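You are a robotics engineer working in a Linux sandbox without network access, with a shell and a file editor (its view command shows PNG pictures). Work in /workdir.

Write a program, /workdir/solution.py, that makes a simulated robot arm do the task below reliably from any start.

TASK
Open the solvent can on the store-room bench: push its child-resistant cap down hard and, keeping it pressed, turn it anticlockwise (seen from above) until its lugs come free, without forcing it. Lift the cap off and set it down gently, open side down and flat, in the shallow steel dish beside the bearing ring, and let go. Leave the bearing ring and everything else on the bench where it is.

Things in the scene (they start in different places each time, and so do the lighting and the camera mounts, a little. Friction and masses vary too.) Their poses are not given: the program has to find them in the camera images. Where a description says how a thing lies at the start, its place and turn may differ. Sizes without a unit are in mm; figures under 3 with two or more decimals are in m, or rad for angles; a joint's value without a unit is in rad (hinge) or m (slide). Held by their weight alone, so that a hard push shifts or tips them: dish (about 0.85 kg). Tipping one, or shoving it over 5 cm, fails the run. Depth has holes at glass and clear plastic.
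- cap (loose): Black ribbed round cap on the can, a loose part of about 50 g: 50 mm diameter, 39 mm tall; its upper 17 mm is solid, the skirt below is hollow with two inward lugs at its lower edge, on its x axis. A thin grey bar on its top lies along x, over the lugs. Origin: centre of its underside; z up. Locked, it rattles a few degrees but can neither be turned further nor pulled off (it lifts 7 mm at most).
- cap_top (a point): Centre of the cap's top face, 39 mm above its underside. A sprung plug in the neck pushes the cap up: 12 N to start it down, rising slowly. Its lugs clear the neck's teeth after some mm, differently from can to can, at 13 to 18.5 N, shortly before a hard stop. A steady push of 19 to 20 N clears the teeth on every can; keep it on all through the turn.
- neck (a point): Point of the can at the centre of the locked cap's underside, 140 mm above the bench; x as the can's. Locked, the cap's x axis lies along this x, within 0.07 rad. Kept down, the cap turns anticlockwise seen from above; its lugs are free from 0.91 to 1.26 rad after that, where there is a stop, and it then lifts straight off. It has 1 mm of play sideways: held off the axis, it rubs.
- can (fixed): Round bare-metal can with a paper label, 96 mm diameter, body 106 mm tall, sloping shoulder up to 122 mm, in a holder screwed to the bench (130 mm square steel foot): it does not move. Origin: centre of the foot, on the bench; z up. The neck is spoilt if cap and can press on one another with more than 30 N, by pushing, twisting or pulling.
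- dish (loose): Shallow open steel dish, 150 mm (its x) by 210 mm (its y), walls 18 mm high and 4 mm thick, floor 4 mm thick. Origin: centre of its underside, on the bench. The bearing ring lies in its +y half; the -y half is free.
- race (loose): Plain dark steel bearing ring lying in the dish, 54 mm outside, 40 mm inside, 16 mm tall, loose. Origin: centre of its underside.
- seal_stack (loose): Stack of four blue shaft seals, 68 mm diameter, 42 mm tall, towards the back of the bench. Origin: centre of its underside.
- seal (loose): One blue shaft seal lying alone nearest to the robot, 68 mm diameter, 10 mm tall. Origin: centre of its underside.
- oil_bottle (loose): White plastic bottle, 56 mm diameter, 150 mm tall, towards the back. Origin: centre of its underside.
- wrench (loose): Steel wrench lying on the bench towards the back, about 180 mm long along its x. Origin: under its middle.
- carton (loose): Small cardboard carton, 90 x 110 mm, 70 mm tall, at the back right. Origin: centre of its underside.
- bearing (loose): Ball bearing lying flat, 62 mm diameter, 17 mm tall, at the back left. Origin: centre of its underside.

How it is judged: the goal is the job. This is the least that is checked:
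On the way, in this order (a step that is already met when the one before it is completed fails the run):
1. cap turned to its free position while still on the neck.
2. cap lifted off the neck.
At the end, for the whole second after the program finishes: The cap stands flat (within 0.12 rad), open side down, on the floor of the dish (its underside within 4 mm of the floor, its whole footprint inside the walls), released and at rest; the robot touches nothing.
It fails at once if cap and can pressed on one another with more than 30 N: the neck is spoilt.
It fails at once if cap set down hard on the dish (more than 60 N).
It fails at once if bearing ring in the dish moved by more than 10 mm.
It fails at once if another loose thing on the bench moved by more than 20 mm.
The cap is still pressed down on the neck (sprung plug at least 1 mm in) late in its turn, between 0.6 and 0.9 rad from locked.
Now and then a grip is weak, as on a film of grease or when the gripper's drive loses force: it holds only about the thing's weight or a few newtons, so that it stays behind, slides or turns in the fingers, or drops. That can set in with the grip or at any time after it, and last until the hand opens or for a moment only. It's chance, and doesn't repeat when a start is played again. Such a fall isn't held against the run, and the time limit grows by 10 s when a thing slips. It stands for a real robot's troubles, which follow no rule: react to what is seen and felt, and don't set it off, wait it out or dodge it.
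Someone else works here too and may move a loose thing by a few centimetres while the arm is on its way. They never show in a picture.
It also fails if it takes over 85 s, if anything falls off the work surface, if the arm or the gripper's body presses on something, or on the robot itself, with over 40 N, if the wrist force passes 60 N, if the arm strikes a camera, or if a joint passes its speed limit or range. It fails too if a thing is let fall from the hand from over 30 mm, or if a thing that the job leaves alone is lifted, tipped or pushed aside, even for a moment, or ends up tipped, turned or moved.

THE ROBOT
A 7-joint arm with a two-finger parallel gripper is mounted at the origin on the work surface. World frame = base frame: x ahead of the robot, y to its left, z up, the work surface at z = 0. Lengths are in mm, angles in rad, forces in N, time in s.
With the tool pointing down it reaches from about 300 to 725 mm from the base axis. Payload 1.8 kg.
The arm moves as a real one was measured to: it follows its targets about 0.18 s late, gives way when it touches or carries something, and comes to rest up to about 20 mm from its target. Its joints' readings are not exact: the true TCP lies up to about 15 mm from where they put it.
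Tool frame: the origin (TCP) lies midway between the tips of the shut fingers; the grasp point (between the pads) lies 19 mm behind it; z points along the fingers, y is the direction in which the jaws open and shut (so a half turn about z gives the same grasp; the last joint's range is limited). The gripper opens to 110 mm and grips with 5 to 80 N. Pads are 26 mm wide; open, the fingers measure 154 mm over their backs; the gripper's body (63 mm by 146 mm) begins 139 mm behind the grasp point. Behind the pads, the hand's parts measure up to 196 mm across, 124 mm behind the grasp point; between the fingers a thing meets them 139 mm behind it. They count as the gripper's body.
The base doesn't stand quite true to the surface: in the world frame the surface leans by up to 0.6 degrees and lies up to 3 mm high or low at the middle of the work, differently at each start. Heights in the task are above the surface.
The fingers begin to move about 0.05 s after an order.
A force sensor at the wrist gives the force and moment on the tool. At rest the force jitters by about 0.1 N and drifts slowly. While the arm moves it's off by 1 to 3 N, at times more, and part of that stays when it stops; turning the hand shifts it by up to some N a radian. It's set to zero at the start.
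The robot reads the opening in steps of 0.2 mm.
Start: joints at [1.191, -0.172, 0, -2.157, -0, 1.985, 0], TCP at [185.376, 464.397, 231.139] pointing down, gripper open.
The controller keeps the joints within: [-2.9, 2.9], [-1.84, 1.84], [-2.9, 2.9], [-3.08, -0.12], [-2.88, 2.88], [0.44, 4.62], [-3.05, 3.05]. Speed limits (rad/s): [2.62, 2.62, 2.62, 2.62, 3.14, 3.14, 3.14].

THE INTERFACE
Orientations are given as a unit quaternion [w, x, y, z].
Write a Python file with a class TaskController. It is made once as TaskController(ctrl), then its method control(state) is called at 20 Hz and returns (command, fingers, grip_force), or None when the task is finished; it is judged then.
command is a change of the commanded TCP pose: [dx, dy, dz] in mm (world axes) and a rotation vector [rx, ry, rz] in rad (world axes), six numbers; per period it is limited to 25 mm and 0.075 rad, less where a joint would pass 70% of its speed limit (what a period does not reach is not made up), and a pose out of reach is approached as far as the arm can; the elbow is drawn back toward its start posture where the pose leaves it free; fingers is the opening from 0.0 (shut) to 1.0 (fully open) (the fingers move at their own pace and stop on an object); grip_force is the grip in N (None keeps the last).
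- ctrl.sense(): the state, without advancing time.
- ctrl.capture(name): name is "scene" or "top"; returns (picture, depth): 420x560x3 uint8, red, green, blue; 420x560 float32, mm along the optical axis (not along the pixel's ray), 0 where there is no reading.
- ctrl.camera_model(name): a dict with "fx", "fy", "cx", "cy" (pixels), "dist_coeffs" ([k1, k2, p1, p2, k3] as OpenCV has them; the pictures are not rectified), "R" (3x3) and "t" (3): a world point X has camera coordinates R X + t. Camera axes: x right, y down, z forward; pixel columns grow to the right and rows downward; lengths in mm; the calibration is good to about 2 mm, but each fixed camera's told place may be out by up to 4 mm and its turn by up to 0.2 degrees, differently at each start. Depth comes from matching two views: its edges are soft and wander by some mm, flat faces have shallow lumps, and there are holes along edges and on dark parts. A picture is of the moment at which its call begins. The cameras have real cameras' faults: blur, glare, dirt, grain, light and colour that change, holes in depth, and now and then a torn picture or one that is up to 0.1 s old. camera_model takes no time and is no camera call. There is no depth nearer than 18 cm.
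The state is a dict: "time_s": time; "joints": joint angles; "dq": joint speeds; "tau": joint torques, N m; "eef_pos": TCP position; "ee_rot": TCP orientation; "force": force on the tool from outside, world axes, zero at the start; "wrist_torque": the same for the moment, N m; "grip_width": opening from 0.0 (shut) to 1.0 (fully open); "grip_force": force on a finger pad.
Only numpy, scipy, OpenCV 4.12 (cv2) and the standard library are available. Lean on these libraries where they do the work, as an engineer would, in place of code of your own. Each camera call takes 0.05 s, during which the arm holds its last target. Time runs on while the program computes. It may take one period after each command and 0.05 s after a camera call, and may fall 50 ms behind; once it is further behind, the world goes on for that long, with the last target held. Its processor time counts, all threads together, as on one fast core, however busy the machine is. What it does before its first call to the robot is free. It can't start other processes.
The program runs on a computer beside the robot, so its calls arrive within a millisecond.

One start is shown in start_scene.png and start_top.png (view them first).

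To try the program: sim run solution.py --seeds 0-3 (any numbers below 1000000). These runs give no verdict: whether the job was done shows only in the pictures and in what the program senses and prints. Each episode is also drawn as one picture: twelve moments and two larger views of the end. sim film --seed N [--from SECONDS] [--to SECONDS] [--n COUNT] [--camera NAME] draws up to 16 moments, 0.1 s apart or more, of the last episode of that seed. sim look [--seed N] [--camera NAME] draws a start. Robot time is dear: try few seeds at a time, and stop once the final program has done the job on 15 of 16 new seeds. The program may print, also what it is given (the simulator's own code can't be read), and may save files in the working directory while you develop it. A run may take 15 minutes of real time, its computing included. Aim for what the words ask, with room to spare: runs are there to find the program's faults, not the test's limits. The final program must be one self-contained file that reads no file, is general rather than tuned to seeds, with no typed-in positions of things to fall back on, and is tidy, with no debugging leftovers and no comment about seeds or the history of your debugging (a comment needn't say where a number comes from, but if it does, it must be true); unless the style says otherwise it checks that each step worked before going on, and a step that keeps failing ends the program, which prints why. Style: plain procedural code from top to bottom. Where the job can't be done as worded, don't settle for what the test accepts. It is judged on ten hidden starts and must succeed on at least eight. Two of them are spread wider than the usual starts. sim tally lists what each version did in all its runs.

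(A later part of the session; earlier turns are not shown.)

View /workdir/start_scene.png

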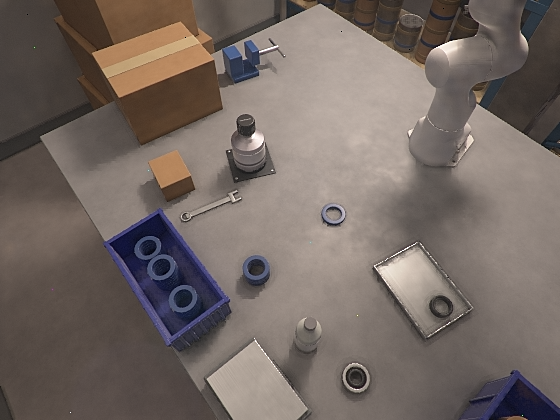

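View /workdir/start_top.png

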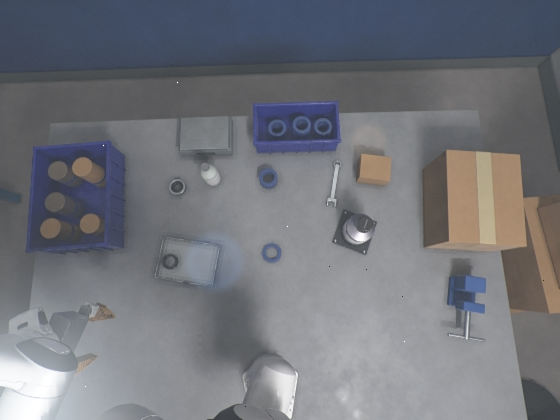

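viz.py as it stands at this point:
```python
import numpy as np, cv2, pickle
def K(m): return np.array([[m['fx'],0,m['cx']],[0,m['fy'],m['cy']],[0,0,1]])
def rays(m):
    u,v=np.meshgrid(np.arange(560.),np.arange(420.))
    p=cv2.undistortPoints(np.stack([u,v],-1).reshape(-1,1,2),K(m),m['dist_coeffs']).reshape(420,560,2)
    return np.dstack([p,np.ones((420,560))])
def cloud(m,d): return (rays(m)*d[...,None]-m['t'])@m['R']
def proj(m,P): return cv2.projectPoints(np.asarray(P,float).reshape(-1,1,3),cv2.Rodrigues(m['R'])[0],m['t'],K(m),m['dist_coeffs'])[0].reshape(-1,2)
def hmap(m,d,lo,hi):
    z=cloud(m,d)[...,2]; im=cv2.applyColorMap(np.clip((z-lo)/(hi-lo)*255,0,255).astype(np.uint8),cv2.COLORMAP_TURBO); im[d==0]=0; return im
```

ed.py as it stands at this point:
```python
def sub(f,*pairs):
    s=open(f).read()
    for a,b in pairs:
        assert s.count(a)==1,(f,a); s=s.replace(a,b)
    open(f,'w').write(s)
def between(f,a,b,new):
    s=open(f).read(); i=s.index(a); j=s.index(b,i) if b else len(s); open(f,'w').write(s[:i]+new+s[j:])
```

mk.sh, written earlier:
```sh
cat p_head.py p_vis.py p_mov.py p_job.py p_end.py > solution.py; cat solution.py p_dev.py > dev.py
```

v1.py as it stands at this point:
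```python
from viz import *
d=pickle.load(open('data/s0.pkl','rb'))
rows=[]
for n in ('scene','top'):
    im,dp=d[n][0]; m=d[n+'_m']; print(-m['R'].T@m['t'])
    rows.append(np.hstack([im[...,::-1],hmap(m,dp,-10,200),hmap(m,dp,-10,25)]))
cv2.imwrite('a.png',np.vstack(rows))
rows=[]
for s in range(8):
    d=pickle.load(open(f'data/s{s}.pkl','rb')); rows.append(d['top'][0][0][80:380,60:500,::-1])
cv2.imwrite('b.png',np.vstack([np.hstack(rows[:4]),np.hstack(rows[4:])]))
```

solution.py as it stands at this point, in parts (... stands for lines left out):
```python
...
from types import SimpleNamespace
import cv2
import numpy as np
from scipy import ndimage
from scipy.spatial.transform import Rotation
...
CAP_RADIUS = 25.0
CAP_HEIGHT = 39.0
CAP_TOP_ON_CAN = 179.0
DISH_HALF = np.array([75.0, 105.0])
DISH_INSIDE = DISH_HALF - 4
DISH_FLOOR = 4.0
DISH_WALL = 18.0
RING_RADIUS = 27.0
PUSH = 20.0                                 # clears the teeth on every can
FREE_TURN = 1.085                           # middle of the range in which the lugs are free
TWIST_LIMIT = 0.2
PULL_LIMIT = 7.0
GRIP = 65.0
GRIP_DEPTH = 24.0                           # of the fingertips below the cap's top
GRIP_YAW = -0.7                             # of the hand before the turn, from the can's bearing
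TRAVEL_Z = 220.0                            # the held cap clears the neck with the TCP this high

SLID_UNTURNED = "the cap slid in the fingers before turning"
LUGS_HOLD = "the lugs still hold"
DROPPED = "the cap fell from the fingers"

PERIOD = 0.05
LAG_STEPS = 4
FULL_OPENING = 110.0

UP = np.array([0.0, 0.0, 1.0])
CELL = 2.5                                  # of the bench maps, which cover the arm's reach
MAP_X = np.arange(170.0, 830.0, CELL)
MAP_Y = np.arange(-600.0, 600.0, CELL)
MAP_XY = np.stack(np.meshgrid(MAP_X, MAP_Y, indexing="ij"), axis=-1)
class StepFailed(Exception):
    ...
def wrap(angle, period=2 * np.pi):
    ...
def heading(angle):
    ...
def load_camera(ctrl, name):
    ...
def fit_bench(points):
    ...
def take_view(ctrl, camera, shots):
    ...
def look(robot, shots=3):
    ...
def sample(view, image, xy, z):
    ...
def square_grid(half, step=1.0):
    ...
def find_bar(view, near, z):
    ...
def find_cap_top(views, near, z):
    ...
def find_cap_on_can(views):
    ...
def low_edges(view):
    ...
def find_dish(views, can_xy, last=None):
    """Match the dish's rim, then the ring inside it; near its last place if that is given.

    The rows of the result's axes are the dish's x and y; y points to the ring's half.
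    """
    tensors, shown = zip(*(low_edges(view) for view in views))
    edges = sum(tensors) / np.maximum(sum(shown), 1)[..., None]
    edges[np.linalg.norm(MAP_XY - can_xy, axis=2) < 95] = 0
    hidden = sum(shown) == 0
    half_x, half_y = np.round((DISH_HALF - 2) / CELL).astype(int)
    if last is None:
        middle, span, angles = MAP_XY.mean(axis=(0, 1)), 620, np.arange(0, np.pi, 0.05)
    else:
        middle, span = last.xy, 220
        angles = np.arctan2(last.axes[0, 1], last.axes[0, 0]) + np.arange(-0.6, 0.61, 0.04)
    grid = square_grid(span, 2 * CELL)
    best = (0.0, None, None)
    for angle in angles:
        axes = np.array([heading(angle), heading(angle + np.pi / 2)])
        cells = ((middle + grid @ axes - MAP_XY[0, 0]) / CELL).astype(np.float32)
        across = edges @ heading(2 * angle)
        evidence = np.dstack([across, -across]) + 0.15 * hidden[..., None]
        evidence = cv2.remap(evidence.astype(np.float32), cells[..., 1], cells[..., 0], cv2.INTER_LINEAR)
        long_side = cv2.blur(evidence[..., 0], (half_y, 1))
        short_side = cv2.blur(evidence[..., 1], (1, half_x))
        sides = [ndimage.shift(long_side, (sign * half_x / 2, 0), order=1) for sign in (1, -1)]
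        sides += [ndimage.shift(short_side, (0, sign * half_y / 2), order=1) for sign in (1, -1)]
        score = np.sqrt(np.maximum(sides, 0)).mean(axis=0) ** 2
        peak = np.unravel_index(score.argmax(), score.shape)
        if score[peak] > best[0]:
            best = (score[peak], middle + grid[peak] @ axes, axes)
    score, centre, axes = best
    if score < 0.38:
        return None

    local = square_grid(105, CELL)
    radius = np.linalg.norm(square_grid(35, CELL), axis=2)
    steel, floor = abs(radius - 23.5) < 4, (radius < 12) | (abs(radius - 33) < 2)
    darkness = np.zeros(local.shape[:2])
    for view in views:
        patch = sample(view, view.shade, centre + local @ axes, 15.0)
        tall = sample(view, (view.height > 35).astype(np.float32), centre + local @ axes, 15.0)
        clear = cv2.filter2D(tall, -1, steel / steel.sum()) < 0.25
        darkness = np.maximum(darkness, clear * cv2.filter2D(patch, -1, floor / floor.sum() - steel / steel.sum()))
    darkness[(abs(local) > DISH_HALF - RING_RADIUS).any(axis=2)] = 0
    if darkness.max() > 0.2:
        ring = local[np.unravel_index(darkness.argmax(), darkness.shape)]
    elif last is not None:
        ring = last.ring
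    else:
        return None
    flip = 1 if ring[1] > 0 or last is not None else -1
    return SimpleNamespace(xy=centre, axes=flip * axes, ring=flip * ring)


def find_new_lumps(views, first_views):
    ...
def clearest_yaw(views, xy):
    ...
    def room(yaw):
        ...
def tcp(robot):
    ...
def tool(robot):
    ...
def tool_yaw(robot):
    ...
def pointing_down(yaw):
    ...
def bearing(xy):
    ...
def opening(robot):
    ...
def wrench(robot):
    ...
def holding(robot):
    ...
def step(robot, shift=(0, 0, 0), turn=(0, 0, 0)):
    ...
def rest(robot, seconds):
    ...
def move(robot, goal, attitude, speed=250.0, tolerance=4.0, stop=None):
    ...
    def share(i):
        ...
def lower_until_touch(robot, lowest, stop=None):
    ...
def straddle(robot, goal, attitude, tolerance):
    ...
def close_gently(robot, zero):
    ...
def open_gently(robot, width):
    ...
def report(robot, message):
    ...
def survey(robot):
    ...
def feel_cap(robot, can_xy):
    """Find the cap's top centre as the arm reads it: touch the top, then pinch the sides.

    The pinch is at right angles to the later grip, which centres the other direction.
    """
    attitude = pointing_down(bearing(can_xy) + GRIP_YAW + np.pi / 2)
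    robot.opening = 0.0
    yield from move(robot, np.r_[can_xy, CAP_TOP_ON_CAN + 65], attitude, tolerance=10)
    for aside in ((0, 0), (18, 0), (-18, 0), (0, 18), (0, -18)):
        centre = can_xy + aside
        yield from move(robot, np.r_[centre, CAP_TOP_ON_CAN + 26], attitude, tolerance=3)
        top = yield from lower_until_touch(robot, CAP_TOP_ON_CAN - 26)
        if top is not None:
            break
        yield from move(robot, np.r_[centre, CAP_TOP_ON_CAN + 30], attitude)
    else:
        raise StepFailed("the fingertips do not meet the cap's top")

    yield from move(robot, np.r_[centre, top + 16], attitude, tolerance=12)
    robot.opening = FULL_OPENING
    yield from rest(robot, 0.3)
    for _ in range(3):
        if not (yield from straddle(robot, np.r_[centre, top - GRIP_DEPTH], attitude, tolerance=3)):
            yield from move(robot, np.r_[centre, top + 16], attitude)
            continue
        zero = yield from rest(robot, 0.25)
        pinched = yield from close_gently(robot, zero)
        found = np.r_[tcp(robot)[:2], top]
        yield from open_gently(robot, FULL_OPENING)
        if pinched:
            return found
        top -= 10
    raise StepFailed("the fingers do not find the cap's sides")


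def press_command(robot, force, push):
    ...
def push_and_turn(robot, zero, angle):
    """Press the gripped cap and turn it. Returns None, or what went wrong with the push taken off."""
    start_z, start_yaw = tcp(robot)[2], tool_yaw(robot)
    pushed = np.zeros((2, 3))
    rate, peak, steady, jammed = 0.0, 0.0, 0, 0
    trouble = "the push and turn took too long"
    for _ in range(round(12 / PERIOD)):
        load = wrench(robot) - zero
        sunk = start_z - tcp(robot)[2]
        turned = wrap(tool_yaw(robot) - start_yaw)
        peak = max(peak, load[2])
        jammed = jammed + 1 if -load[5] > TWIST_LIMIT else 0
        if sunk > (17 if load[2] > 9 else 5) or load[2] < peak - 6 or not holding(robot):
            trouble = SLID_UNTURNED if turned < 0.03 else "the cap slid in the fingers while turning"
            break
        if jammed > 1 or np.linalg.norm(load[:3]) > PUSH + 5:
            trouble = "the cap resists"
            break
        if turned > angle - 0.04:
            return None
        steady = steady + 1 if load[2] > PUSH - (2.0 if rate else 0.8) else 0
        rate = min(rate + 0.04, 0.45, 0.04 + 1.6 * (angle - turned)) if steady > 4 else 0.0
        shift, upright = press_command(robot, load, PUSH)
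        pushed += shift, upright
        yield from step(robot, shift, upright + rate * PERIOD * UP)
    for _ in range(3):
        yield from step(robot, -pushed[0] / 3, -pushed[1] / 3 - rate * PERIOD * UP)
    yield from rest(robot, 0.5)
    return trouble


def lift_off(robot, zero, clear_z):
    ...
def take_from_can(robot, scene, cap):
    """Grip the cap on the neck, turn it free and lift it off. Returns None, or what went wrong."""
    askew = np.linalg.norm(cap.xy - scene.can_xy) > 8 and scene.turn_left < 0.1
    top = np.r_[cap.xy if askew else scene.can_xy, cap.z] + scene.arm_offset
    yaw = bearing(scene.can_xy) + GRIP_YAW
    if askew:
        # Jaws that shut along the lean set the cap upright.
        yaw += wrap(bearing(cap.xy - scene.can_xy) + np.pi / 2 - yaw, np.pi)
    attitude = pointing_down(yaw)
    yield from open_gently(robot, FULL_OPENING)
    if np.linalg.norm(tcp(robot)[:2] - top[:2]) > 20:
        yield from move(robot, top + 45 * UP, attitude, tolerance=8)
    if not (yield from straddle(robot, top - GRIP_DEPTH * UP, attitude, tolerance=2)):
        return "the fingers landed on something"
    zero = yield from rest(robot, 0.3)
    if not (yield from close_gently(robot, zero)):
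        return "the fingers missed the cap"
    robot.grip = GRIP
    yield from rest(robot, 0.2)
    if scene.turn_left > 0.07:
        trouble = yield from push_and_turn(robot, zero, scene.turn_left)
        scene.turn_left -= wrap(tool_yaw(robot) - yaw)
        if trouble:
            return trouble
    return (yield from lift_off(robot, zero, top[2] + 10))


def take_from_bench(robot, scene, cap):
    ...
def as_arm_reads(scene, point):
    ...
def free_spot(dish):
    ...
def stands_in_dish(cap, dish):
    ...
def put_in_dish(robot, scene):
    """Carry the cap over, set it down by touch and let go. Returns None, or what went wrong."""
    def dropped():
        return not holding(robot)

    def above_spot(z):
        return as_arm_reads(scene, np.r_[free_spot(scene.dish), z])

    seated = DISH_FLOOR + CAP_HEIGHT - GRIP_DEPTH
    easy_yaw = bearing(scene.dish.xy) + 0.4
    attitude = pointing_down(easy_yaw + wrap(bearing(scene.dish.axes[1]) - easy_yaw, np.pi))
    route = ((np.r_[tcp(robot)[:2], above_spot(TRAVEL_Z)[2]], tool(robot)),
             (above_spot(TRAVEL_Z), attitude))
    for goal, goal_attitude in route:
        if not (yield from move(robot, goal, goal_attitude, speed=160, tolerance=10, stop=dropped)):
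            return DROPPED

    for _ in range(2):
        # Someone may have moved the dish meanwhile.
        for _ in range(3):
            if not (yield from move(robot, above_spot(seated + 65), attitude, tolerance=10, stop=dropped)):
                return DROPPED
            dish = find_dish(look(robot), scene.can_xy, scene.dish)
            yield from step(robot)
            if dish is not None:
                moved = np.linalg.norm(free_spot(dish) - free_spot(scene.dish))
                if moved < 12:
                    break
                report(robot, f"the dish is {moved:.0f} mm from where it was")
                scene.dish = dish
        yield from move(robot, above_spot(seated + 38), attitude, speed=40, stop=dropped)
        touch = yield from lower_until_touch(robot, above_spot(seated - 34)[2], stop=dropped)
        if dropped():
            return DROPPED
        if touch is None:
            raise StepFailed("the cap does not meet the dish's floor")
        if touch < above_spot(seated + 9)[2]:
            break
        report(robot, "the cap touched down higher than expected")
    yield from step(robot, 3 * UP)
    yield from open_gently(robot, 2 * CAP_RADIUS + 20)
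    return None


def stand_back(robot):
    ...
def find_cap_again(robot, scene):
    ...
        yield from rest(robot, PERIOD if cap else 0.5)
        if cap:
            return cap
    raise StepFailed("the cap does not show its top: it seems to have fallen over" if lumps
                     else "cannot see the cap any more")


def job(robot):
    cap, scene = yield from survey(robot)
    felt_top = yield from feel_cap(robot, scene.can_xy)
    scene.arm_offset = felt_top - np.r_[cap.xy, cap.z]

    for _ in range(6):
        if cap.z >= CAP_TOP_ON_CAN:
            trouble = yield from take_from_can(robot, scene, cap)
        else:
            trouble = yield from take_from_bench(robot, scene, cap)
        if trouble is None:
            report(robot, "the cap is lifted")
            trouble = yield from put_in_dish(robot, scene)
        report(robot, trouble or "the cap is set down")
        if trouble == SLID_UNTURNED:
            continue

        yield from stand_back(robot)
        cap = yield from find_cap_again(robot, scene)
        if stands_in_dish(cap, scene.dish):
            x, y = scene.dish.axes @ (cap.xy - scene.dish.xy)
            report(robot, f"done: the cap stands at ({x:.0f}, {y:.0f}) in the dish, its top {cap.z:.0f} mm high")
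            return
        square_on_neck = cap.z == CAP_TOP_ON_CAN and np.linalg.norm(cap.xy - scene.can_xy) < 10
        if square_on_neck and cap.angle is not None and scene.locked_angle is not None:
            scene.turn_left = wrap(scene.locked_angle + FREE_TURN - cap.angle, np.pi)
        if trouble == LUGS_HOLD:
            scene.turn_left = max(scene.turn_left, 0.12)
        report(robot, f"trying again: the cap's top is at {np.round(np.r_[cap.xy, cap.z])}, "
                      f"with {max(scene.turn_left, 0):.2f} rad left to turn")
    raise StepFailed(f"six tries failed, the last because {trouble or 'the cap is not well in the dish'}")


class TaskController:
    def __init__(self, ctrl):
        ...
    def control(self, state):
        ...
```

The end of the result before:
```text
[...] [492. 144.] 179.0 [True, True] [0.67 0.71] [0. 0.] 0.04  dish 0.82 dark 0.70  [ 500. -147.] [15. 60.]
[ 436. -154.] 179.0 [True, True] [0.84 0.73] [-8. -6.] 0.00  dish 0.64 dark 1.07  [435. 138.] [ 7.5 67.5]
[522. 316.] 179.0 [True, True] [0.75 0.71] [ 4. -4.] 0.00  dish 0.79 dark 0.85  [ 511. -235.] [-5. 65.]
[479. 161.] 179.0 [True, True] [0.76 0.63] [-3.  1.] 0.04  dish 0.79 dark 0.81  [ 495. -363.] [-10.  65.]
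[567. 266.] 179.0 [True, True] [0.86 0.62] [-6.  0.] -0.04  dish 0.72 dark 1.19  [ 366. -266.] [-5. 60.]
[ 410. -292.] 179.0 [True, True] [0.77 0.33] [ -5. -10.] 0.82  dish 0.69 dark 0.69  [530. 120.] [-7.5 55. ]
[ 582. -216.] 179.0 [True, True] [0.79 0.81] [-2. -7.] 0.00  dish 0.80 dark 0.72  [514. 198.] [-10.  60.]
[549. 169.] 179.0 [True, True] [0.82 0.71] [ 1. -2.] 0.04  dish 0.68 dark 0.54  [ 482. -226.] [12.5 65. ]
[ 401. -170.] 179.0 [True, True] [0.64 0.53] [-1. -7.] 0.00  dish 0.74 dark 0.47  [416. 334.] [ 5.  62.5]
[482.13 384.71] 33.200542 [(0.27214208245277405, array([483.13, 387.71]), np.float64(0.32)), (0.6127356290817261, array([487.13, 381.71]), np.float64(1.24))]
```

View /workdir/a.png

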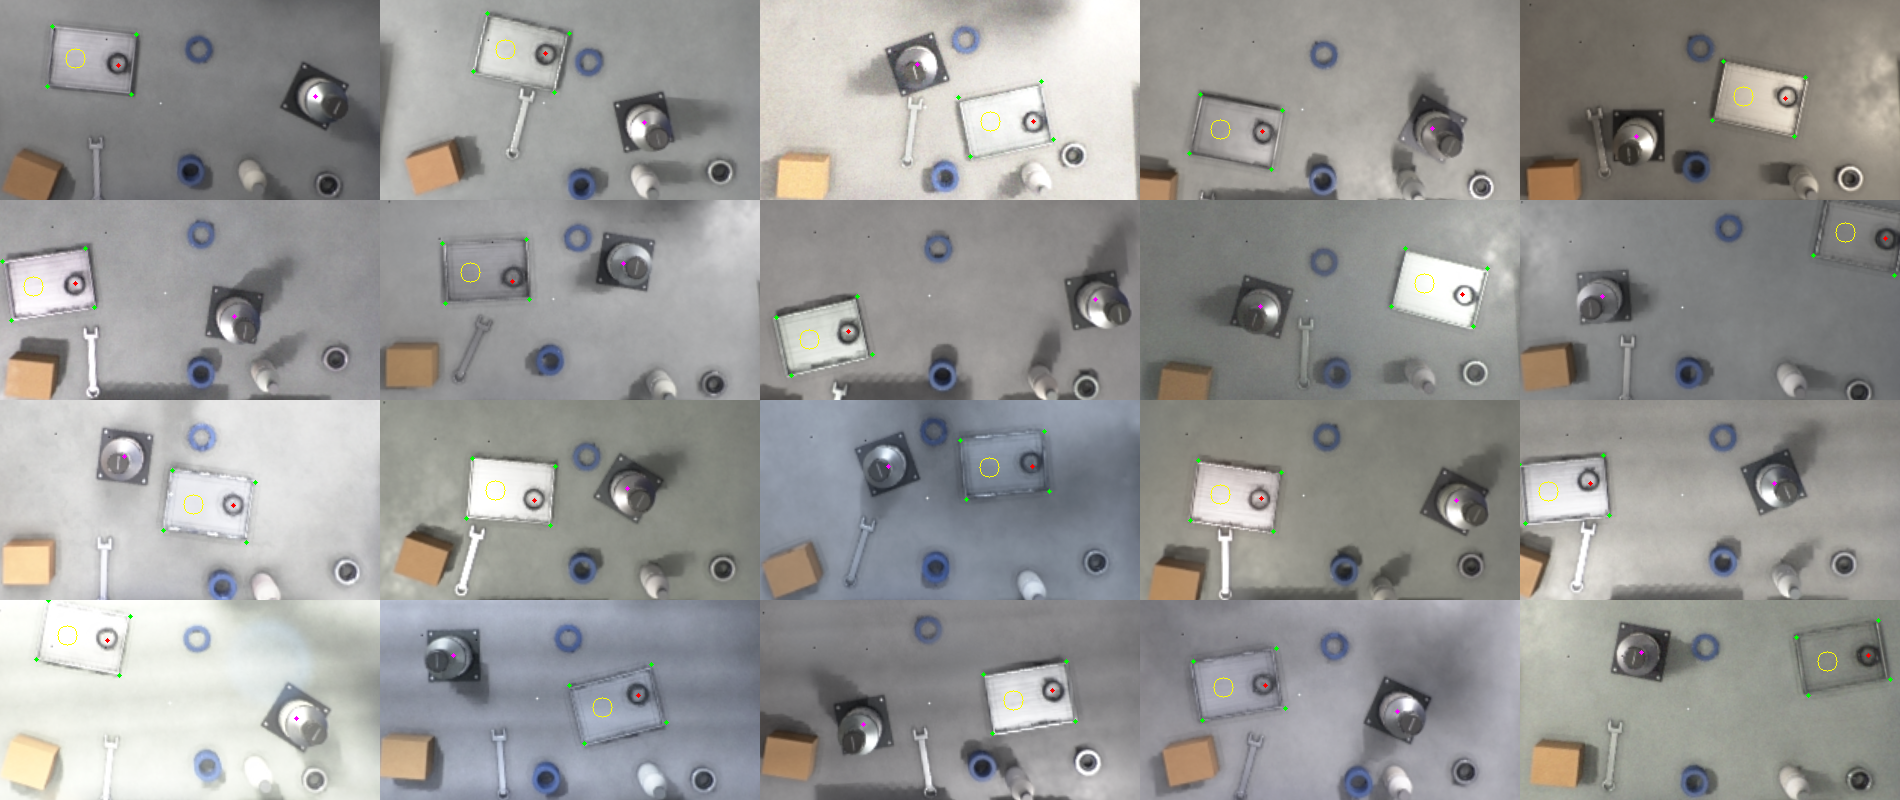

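```bash
cd /workdir; cat > t3.py <<'E'
from viz import *
for s in (0,1,2,3):
    d=pickle.load(open(f'data/s{s}.pkl','rb')); dp=d['top'][0][1]; P=cloud(d['top_m'],dp)[dp>0]
    B=P[(P[:,1]<-400)&(P[:,1]>-700)&(P[:,2]>120)&(P[:,0]>300)&(P[:,0]<750)]; print('box',np.percentile(B,[1,50,99],axis=0).round().tolist())
    B=P[(P[:,1]>450)&(P[:,2]>100)&(P[:,0]>380)&(P[:,0]<750)]; print('bin',np.percentile(B,[1,50,99],axis=0).round().tolist())
    Q=P-d['st']['eef_pos']; c,s_=np.cos(1.191),np.sin(1.191); x=Q[:,0]*c+Q[:,1]*s_; y=-Q[:,0]*s_+Q[:,1]*c
    if s==0:
      for z in range(0,400,30):
        k=(Q[:,2]>z)&(Q[:,2]<z+30)&(abs(x)<170)&(abs(y)<130)
        if k.sum()>5: print(z,x[k].max().round(),abs(y[k]).max().round())
E
python3 t3.py
sed -i "s/^PLAN=.*/PLAN={90727:('lift_off',2.3,54,.7),695:('push_and_turn',5.0,52,.15)}/" p_fault.py
cat >> p_fault.py <<'E'
_survey=survey
def survey(robot):
    cap,scene=yield from _survey(robot); scene.dish.xy=scene.dish.xy+[30,35]; return cap,scene
E
cat dev.py p_fault.py > fault.py; sim run fault.py --seeds 4-5
```

```text
box [[408.0, -698.0, 123.0], [537.0, -625.0, 194.0], [704.0, -568.0, 201.0]]
bin [[442.0, 520.0, 100.0], [584.0, 692.0, 120.0], [746.0, 799.0, 151.0]]
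0 37.0 101.0
30 132.0 100.0
60 19.0 85.0
90 19.0 89.0
120 90.0 124.0
150 74.0 82.0
180 53.0 95.0
210 111.0 71.0
240 99.0 74.0
270 71.0 82.0
300 56.0 67.0
330 39.0 57.0
360 13.0 58.0
390 -16.0 55.0
box [[402.0, -698.0, 123.0], [535.0, -619.0, 203.0], [700.0, -555.0, 211.0]]
bin [[433.0, 520.0, 101.0], [577.0, 690.0, 121.0], [744.0, 802.0, 156.0]]
box [[407.0, -698.0, 123.0], [541.0, -625.0, 195.0], [707.0, -568.0, 202.0]]
bin [[443.0, 519.0, 101.0], [585.0, 697.0, 119.0], [746.0, 800.0, 152.0]]
box [[401.0, -698.0, 124.0], [537.0, -622.0, 206.0], [701.0, -565.0, 212.0]]
bin [[437.0, 513.0, 101.0], [579.0, 683.0, 121.0], [743.0, 795.0, 159.0]]
seed 4: stopped at 85.00 s: out of time (85.0 s, 1.57 s of it while the program computed)
  peaks (forces smoothed over 0.04 s; joint_speed as a share of its limit): {'wrist_N': 21.2, 'joint_speed': 0.42}
  printed:
     25.4 s  the cap stayed behind
     29.5 s  trying again: the cap's top is at [ 537. -245.  179.], with 0.04 rad left to turn
     36.6 s  the fingers missed the cap
     40.9 s  trying again: the cap's top is at [ 536. -247.  179.], with 0.04 rad left to turn
     47.6 s  the fingers missed the cap
     51.9 s  trying again: the cap's top is at [ 535. -246.  179.], with 0.04 rad left to turn
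     62.0 s  the lugs still hold
     66.3 s  trying again: the cap's top is at [ 535. -249.  179.], with 0.12 rad left to turn
     81.1 s  the lugs still hold
seed 5: ran (52.68 s, 1.38 s of it while the program computed)
  peaks (forces smoothed over 0.04 s; joint_speed as a share of its limit): {'wrist_N': 20.86, 'joint_speed': 0.43}
  printed:
     19.5 s  the cap slid in the fingers while turning
     23.8 s  trying again: the cap's top is at [481. 267. 179.], with 0.56 rad left to turn
     37.1 s  the cap is lifted
     47.1 s  the cap is set down
     51.4 s  done: the cap stands at (3, -34) in the dish, its top 43 mm high
    log 695
seed 4 drawn, picture: /workdir/pics/film_44_4.png
seed 5 drawn, picture: /workdir/pics/film_44_5.png
2 run
```

```bash
cd /workdir; sim film --seed 4 --from 24 --to 66 --n 16
```

View /workdir/pics/film_44_4.png

```text
picture: /workdir/pics/part_0_4.png
```

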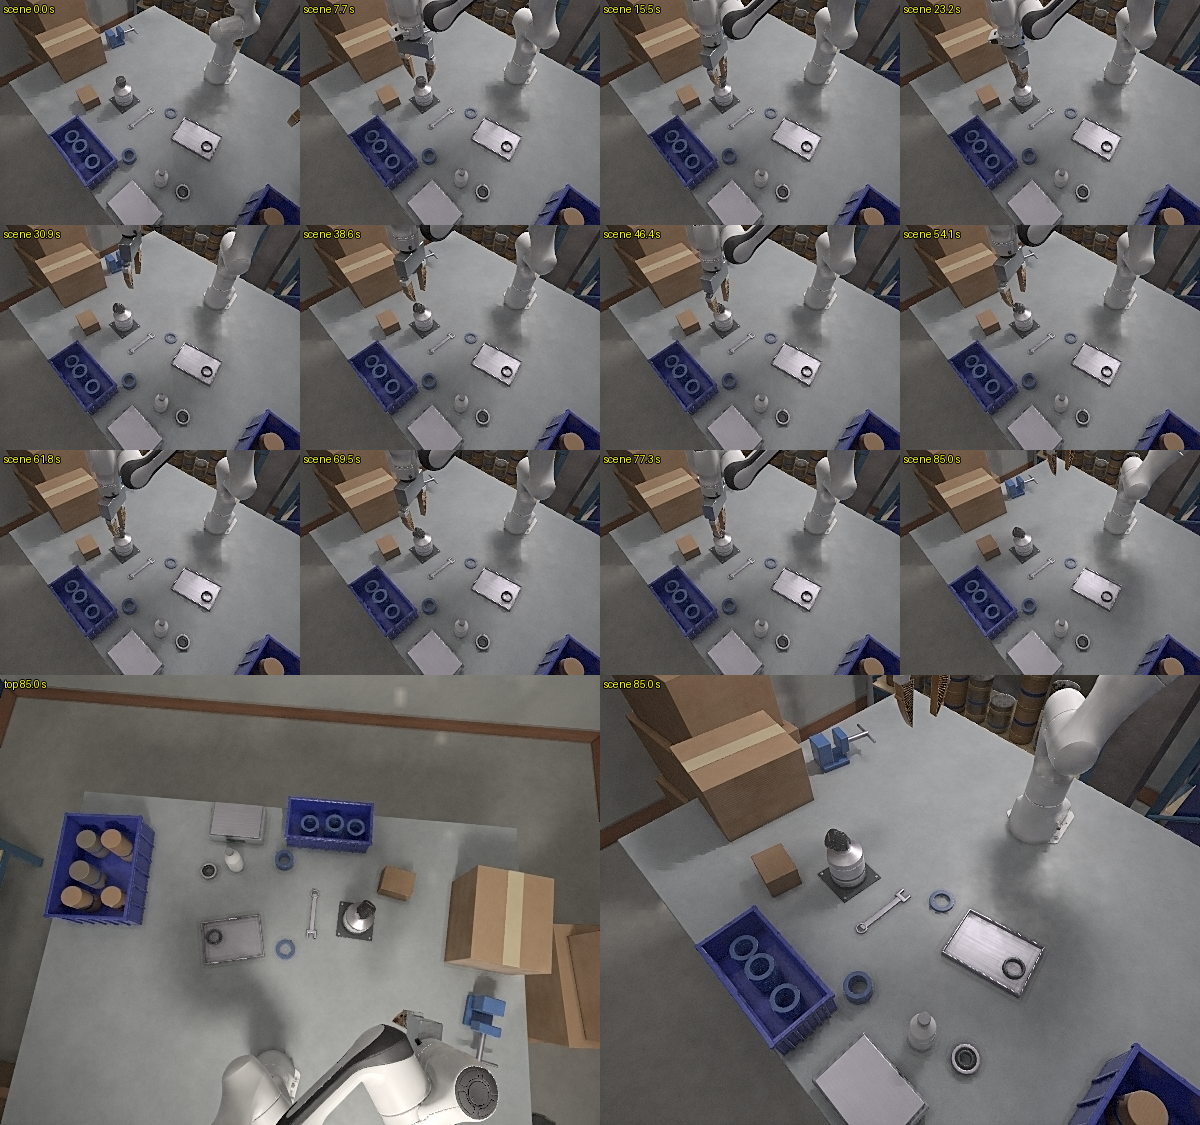

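```bash
cd /workdir; python3 - <<'E'
from ed import *
between('p_job.py','    askew = np','    yield from open_gently(robot, FULL_OPENING)\n    if np.linalg','''    top = np.r_[scene.can_xy, cap.z] + scene.arm_offset
    yaw = bearing(scene.can_xy) + GRIP_YAW
    attitude = pointing_down(yaw)
''')
sub('p_job.py',("""    for _ in range(6):
        if cap.z""","""    troubles = []
    while True:
        if cap.z"""),
("""        if trouble == SLID_UNTURNED:
            continue

        yield from stand_back(robot)
        cap = yield from find_cap_again(robot, scene)
""","""        if trouble != SLID_UNTURNED:
            yield from stand_back(robot)
            cap = yield from find_cap_again(robot, scene)
"""),
("""            return
        square_on_neck""","""            return

        troubles.append(trouble or "the cap did not end up well inside the dish")
        if troubles.count(troubles[-1]) == 3 or robot.state["time_s"] > LAST_RETRY_TIME:
            raise StepFailed("every try failed: " + "; ".join(troubles))
        square_on_neck"""),
("""    raise StepFailed(f"six tries failed, the last because {trouble or 'the cap is not well in the dish'}")
""",""),
("""    for _ in range(2):
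        # Someone""","""    # A high touch may be on the wall or the ring, so it earns a second look and descent.
    for _ in range(2):
        # Someone"""),
("def job(robot):\n",'def job(robot):\n    """Take the cap, set it down and look; after any trouble, go on from where the cap is found."""\n'))
sub('p_head.py',("\nSLID_UNTURNED","LAST_RETRY_TIME = 78.0\n\nSLID_UNTURNED"))
sub('p_vis.py',("        darkness = np.maximum(darkness, clear * cv2.filter2D(patch, -1, floor / floor.sum() - steel / steel.sum()))",
"        contrast = cv2.filter2D(patch, -1, floor / floor.sum() - steel / steel.sum())\n        darkness = np.maximum(darkness, clear * contrast)"))
E
sh mk.sh; cat dev.py p_fault.py > fault.py; sim run fault.py --seeds 1; sed -n '1,55p;/-- the job/,$p' solution.py
```

```text
seed 1: ran (42.29 s, 1.14 s of it while the program computed)
  peaks (forces smoothed over 0.04 s; joint_speed as a share of its limit): {'wrist_N': 21.63, 'joint_speed': 0.43}
  printed:
     25.1 s  the cap is lifted
     30.6 s  the dish is 50 mm from where it was
     36.5 s  the cap is set down
     41.0 s  done: the cap stands at (-6, -38) in the dish, its top 40 mm high
    log 24741
seed 1 drawn, picture: /workdir/pics/film_45_1.png
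1 run
"""Open the solvent can's push-and-turn cap and stand the cap in the steel dish.

The cameras find the cap and the dish to a few millimetres. The arm knows its own
place less well than that, so the cap's height and axis are then found by touch.
Units: mm, rad, N, N m, s.
"""
from types import SimpleNamespace

import cv2
import numpy as np
from scipy import ndimage
from scipy.spatial.transform import Rotation

cv2.setNumThreads(1)

CAP_RADIUS = 25.0
CAP_HEIGHT = 39.0
CAP_TOP_ON_CAN = 179.0
DISH_HALF = np.array([75.0, 105.0])
DISH_INSIDE = DISH_HALF - 4
DISH_FLOOR = 4.0
DISH_WALL = 18.0
RING_RADIUS = 27.0

PUSH = 20.0                                 # clears the teeth on every can
FREE_TURN = 1.085                           # middle of the range in which the lugs are free
TWIST_LIMIT = 0.2
PULL_LIMIT = 7.0
GRIP = 65.0
GRIP_DEPTH = 24.0                           # of the fingertips below the cap's top
GRIP_YAW = -0.7                             # of the hand before the turn, from the can's bearing
TRAVEL_Z = 220.0                            # the held cap clears the neck with the TCP this high
LAST_RETRY_TIME = 78.0

SLID_UNTURNED = "the cap slid in the fingers before turning"
LUGS_HOLD = "the lugs still hold"
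DROPPED = "the cap fell from the fingers"

PERIOD = 0.05
LAG_STEPS = 4
FULL_OPENING = 110.0

UP = np.array([0.0, 0.0, 1.0])
CELL = 2.5                                  # of the bench maps, which cover the arm's reach
MAP_X = np.arange(170.0, 830.0, CELL)
MAP_Y = np.arange(-600.0, 600.0, CELL)
MAP_XY = np.stack(np.meshgrid(MAP_X, MAP_Y, indexing="ij"), axis=-1)


class StepFailed(Exception):
    """A step kept failing; the message says why."""


# ---------------------------------------------------------------- seeing

# ---------------------------------------------------------------- the job

def report(robot, message):
    print(f"{robot.state['time_s']:5.1f} s  {message}")


def survey(robot):
    """Find the cap and the dish before the arm gets in the cameras' way."""
    for _ in range(4):
        views = look(robot, shots=5)
        cap = find_cap_on_can(views)
        dish = cap and find_dish(views, cap.xy)
        yield from step(robot)
        if dish:
            cap.z = CAP_TOP_ON_CAN
            return cap, SimpleNamespace(first_views=views, last_views=views, dish=dish, can_xy=cap.xy,
                                        locked_angle=cap.angle, turn_left=FREE_TURN, arm_offset=None)
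    raise StepFailed("cannot see the dish and its ring" if cap else "cannot see the cap on its can")


def feel_cap(robot, can_xy):
    """Find the cap's top centre as the arm reads it: touch the top, then pinch the sides.

    The pinch is at right angles to the later grip, which centres the other direction.
    """
    attitude = pointing_down(bearing(can_xy) + GRIP_YAW + np.pi / 2)
    robot.opening = 0.0
    yield from move(robot, np.r_[can_xy, CAP_TOP_ON_CAN + 65], attitude, tolerance=10)
    for aside in ((0, 0), (18, 0), (-18, 0), (0, 18), (0, -18)):
        centre = can_xy + aside
        yield from move(robot, np.r_[centre, CAP_TOP_ON_CAN + 26], attitude, tolerance=3)
        top = yield from lower_until_touch(robot, CAP_TOP_ON_CAN - 26)
        if top is not None:
            break
        yield from move(robot, np.r_[centre, CAP_TOP_ON_CAN + 30], attitude)
    else:
        raise StepFailed("the fingertips do not meet the cap's top")

    yield from move(robot, np.r_[centre, top + 16], attitude, tolerance=12)
    robot.opening = FULL_OPENING
    yield from rest(robot, 0.3)
    for _ in range(3):
        if not (yield from straddle(robot, np.r_[centre, top - GRIP_DEPTH], attitude, tolerance=3)):
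            yield from move(robot, np.r_[centre, top + 16], attitude)
            continue
        zero = yield from rest(robot, 0.25)
        pinched = yield from close_gently(robot, zero)
        found = np.r_[tcp(robot)[:2], top]
        yield from open_gently(robot, FULL_OPENING)
        if pinched:
            return found
        top -= 10
    raise StepFailed("the fingers do not find the cap's sides")


def press_command(robot, force, push):
    """The shift and turn that bring the downward force to push, with no side force and no tilt.

    A vertical load bends this arm outward too, so under load the target moves on a slant.
    """
    rise = np.clip(0.16 * (force[2] - push), -1.3, 2.0)
    slant = 0.4 * rise * heading(bearing(tcp(robot))) if force[2] > 2 else 0
    return (np.r_[np.clip(0.2 * force[:2], -1, 1) + slant, rise],
            0.07 * np.cross(tool(robot).apply(UP), -UP))


def push_and_turn(robot, zero, angle):
    """Press the gripped cap and turn it. Returns None, or what went wrong with the push taken off."""
    start_z, start_yaw = tcp(robot)[2], tool_yaw(robot)
    pushed = np.zeros((2, 3))
    rate, peak, steady, jammed = 0.0, 0.0, 0, 0
    trouble = "the push and turn took too long"
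    for _ in range(round(12 / PERIOD)):
        load = wrench(robot) - zero
        sunk = start_z - tcp(robot)[2]
        turned = wrap(tool_yaw(robot) - start_yaw)
        peak = max(peak, load[2])
        jammed = jammed + 1 if -load[5] > TWIST_LIMIT else 0
        if sunk > (17 if load[2] > 9 else 5) or load[2] < peak - 6 or not holding(robot):
            trouble = SLID_UNTURNED if turned < 0.03 else "the cap slid in the fingers while turning"
            break
        if jammed > 1 or np.linalg.norm(load[:3]) > PUSH + 5:
            trouble = "the cap resists"
            break
        if turned > angle - 0.04:
            return None
        steady = steady + 1 if load[2] > PUSH - (2.0 if rate else 0.8) else 0
        rate = min(rate + 0.04, 0.45, 0.04 + 1.6 * (angle - turned)) if steady > 4 else 0.0
        shift, upright = press_command(robot, load, PUSH)
        pushed += shift, upright
        yield from step(robot, shift, upright + rate * PERIOD * UP)
    for _ in range(3):
        yield from step(robot, -pushed[0] / 3, -pushed[1] / 3 - rate * PERIOD * UP)
    yield from rest(robot, 0.5)
    return trouble


def lift_off(robot, zero, clear_z):
    """Ease off and draw the cap straight up, never pulling hard. Returns None, or what went wrong."""
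    stuck = 0
    for _ in range(round(9 / PERIOD)):
        load = wrench(robot) - zero
        stuck = stuck + 1 if load[2] < 1.5 - PULL_LIMIT else 0
        if not holding(robot):
            return "the cap stayed behind"
        if tcp(robot)[2] > clear_z:
            return None
        if stuck > 20:
            break
        yield from step(robot, *press_command(robot, load, -PULL_LIMIT))
    for _ in range(15):
        yield from step(robot, *press_command(robot, wrench(robot) - zero, 0.0))
    return LUGS_HOLD


def take_from_can(robot, scene, cap):
    """Grip the cap on the neck, turn it free and lift it off. Returns None, or what went wrong."""
    top = np.r_[scene.can_xy, cap.z] + scene.arm_offset
    yaw = bearing(scene.can_xy) + GRIP_YAW
    attitude = pointing_down(yaw)
    yield from open_gently(robot, FULL_OPENING)
    if np.linalg.norm(tcp(robot)[:2] - top[:2]) > 20:
        yield from move(robot, top + 45 * UP, attitude, tolerance=8)
    if not (yield from straddle(robot, top - GRIP_DEPTH * UP, attitude, tolerance=2)):
        return "the fingers landed on something"
    zero = yield from rest(robot, 0.3)
    if not (yield from close_gently(robot, zero)):
        return "the fingers missed the cap"
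    robot.grip = GRIP
    yield from rest(robot, 0.2)
    if scene.turn_left > 0.07:
        trouble = yield from push_and_turn(robot, zero, scene.turn_left)
        scene.turn_left -= wrap(tool_yaw(robot) - yaw)
        if trouble:
            return trouble
    return (yield from lift_off(robot, zero, top[2] + 10))


def take_from_bench(robot, scene, cap):
    """Pick up the fallen cap where it stands. Returns None, or what went wrong.

    The grip is shallow, so that the fingertips stay above the dish's walls and the ring.
    """
    top = as_arm_reads(scene, np.r_[cap.xy, max(cap.z, CAP_HEIGHT)])
    attitude = pointing_down(clearest_yaw(scene.last_views, cap.xy))
    robot.opening = 0.0
    yield from move(robot, np.r_[top[:2], TRAVEL_Z + 30], attitude, tolerance=12)
    yield from move(robot, top + 24 * UP, attitude, speed=140)
    touch = yield from lower_until_touch(robot, top[2] - 14)
    if touch is None:
        return "the cap's top is not where it was seen"
    top[2] = touch
    yield from move(robot, top + 16 * UP, attitude, tolerance=12)
    robot.opening = 2 * CAP_RADIUS + 34
    yield from rest(robot, 0.3)
    if not (yield from straddle(robot, top - 17 * UP, attitude, tolerance=2.5)):
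        return "the fingers landed on something"
    zero = yield from rest(robot, 0.2)
    if not (yield from close_gently(robot, zero)):
        return "the fingers missed the cap"
    robot.grip = GRIP / 2
    yield from rest(robot, 0.2)
    return (yield from lift_off(robot, zero, top[2] + 8))


def as_arm_reads(scene, point):
    """A seen point in the arm's own reading. The error felt at the can counts for less far from it."""
    share = np.interp(np.linalg.norm(point[:2] - scene.can_xy), (0, 500), (1.0, 0.75))
    return point + scene.arm_offset * [share, share, 1]


def free_spot(dish):
    """Where in the free half the cap has as much room to the ring as to the end wall."""
    y = (dish.ring[1] - RING_RADIUS - DISH_INSIDE[1]) / 2
    return dish.xy + min(y, -40.0) * dish.axes[1]


def stands_in_dish(cap, dish):
    inside = (abs(dish.axes @ (cap.xy - dish.xy)) < DISH_INSIDE - CAP_RADIUS - 3).all()
    beside_ring = np.linalg.norm(dish.axes @ (cap.xy - dish.xy) - dish.ring) > CAP_RADIUS + RING_RADIUS
    return inside and beside_ring and abs(cap.z - DISH_FLOOR - CAP_HEIGHT) < 9


def put_in_dish(robot, scene):
    """Carry the cap over, set it down by touch and let go. Returns None, or what went wrong."""
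    def dropped():
        return not holding(robot)

    def above_spot(z):
        return as_arm_reads(scene, np.r_[free_spot(scene.dish), z])

    seated = DISH_FLOOR + CAP_HEIGHT - GRIP_DEPTH
    easy_yaw = bearing(scene.dish.xy) + 0.4
    attitude = pointing_down(easy_yaw + wrap(bearing(scene.dish.axes[1]) - easy_yaw, np.pi))
    route = ((np.r_[tcp(robot)[:2], above_spot(TRAVEL_Z)[2]], tool(robot)),
             (above_spot(TRAVEL_Z), attitude))
    for goal, goal_attitude in route:
        if not (yield from move(robot, goal, goal_attitude, speed=160, tolerance=10, stop=dropped)):
            return DROPPED

    # A high touch may be on the wall or the ring, so it earns a second look and descent.
    for _ in range(2):
        # Someone may have moved the dish meanwhile.
        for _ in range(3):
            if not (yield from move(robot, above_spot(seated + 65), attitude, tolerance=10, stop=dropped)):
                return DROPPED
            dish = find_dish(look(robot), scene.can_xy, scene.dish)
            yield from step(robot)
            if dish is not None:
                moved = np.linalg.norm(free_spot(dish) - free_spot(scene.dish))
                if moved < 12:
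                    break
                report(robot, f"the dish is {moved:.0f} mm from where it was")
                scene.dish = dish
        yield from move(robot, above_spot(seated + 38), attitude, speed=40, stop=dropped)
        touch = yield from lower_until_touch(robot, above_spot(seated - 34)[2], stop=dropped)
        if dropped():
            return DROPPED
        if touch is None:
            raise StepFailed("the cap does not meet the dish's floor")
        if touch < above_spot(seated + 9)[2]:
            break
        report(robot, "the cap touched down higher than expected")
    yield from step(robot, 3 * UP)
    yield from open_gently(robot, 2 * CAP_RADIUS + 20)
    return None


def stand_back(robot):
    """Let go, rise, and swing aside so that both cameras see where the hand was."""
    here, yaw = tcp(robot), tool_yaw(robot)
    if robot.opening == 0.0 and opening(robot) > 5:
        yield from open_gently(robot, 2 * CAP_RADIUS + 30)
    yield from move(robot, here + 40 * UP, pointing_down(yaw), speed=80, tolerance=15)
    if tcp(robot)[2] < TRAVEL_Z:
        yield from move(robot, np.r_[here[:2], TRAVEL_Z + 25], pointing_down(yaw), tolerance=20)
    swing = 0.65 if bearing(here) > -0.1 else -0.65
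    yield from move(robot, np.r_[380 * heading(bearing(here) + swing), 300], pointing_down(yaw + swing),
                    tolerance=20)


def find_cap_again(robot, scene):
    """Find the cap, wherever it stands, and the dish anew."""
    for attempt in range(4):
        if attempt == 2:
            swing = -np.sign(bearing(tcp(robot)))
            yield from move(robot, np.r_[400, 0, 320], pointing_down(0), tolerance=30)
            yield from move(robot, np.r_[380 * heading(swing), 320], pointing_down(swing), tolerance=20)
        views = scene.last_views = look(robot, shots=5)
        scene.dish = find_dish(views, scene.can_xy, scene.dish) or scene.dish
        cap = find_cap_on_can(views)
        if cap is not None and np.linalg.norm(cap.xy - scene.can_xy) > 35:
            cap = None
        lumps = find_new_lumps(views, scene.first_views)
        for xy, z in lumps:
            if cap is None and z > CAP_HEIGHT - 4:
                cap = find_cap_top(views, xy, z)
        yield from rest(robot, PERIOD if cap else 0.5)
        if cap:
            return cap
    raise StepFailed("the cap does not show its top: it seems to have fallen over" if lumps
                     else "cannot see the cap any more")


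def job(robot):
    """Take the cap, set it down and look; after any trouble, go on from where the cap is found."""
    cap, scene = yield from survey(robot)
    felt_top = yield from feel_cap(robot, scene.can_xy)
    scene.arm_offset = felt_top - np.r_[cap.xy, cap.z]

    troubles = []
    while True:
        if cap.z >= CAP_TOP_ON_CAN:
            trouble = yield from take_from_can(robot, scene, cap)
        else:
            trouble = yield from take_from_bench(robot, scene, cap)
        if trouble is None:
            report(robot, "the cap is lifted")
            trouble = yield from put_in_dish(robot, scene)
        report(robot, trouble or "the cap is set down")
        if trouble != SLID_UNTURNED:
            yield from stand_back(robot)
            cap = yield from find_cap_again(robot, scene)
        if stands_in_dish(cap, scene.dish):
            x, y = scene.dish.axes @ (cap.xy - scene.dish.xy)
            report(robot, f"done: the cap stands at ({x:.0f}, {y:.0f}) in the dish, its top {cap.z:.0f} mm high")
            return

        troubles.append(trouble or "the cap did not end up well inside the dish")
        if troubles.count(troubles[-1]) == 3 or robot.state["time_s"] > LAST_RETRY_TIME:
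            raise StepFailed("every try failed: " + "; ".join(troubles))
        square_on_neck = cap.z == CAP_TOP_ON_CAN and np.linalg.norm(cap.xy - scene.can_xy) < 10
        if square_on_neck and cap.angle is not None and scene.locked_angle is not None:
            scene.turn_left = wrap(scene.locked_angle + FREE_TURN - cap.angle, np.pi)
        if trouble == LUGS_HOLD:
            scene.turn_left = max(scene.turn_left, 0.12)
        report(robot, f"trying again: the cap's top is at {np.round(np.r_[cap.xy, cap.z])}, "
                      f"with {max(scene.turn_left, 0):.2f} rad left to turn")


class TaskController:
    def __init__(self, ctrl):
        self.robot = SimpleNamespace(ctrl=ctrl, state=None, opening=FULL_OPENING, grip=20.0,
                                     cameras=[load_camera(ctrl, name) for name in ("top", "scene")])
        self.steps = job(self.robot)

    def control(self, state):
        try:
            if self.robot.state is None:
                self.robot.state = state
                return next(self.steps)
            return self.steps.send(state)
        except StepFailed as failure:
            print(f"Giving up: {failure}.")
        except StopIteration:
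            pass
        return None
```

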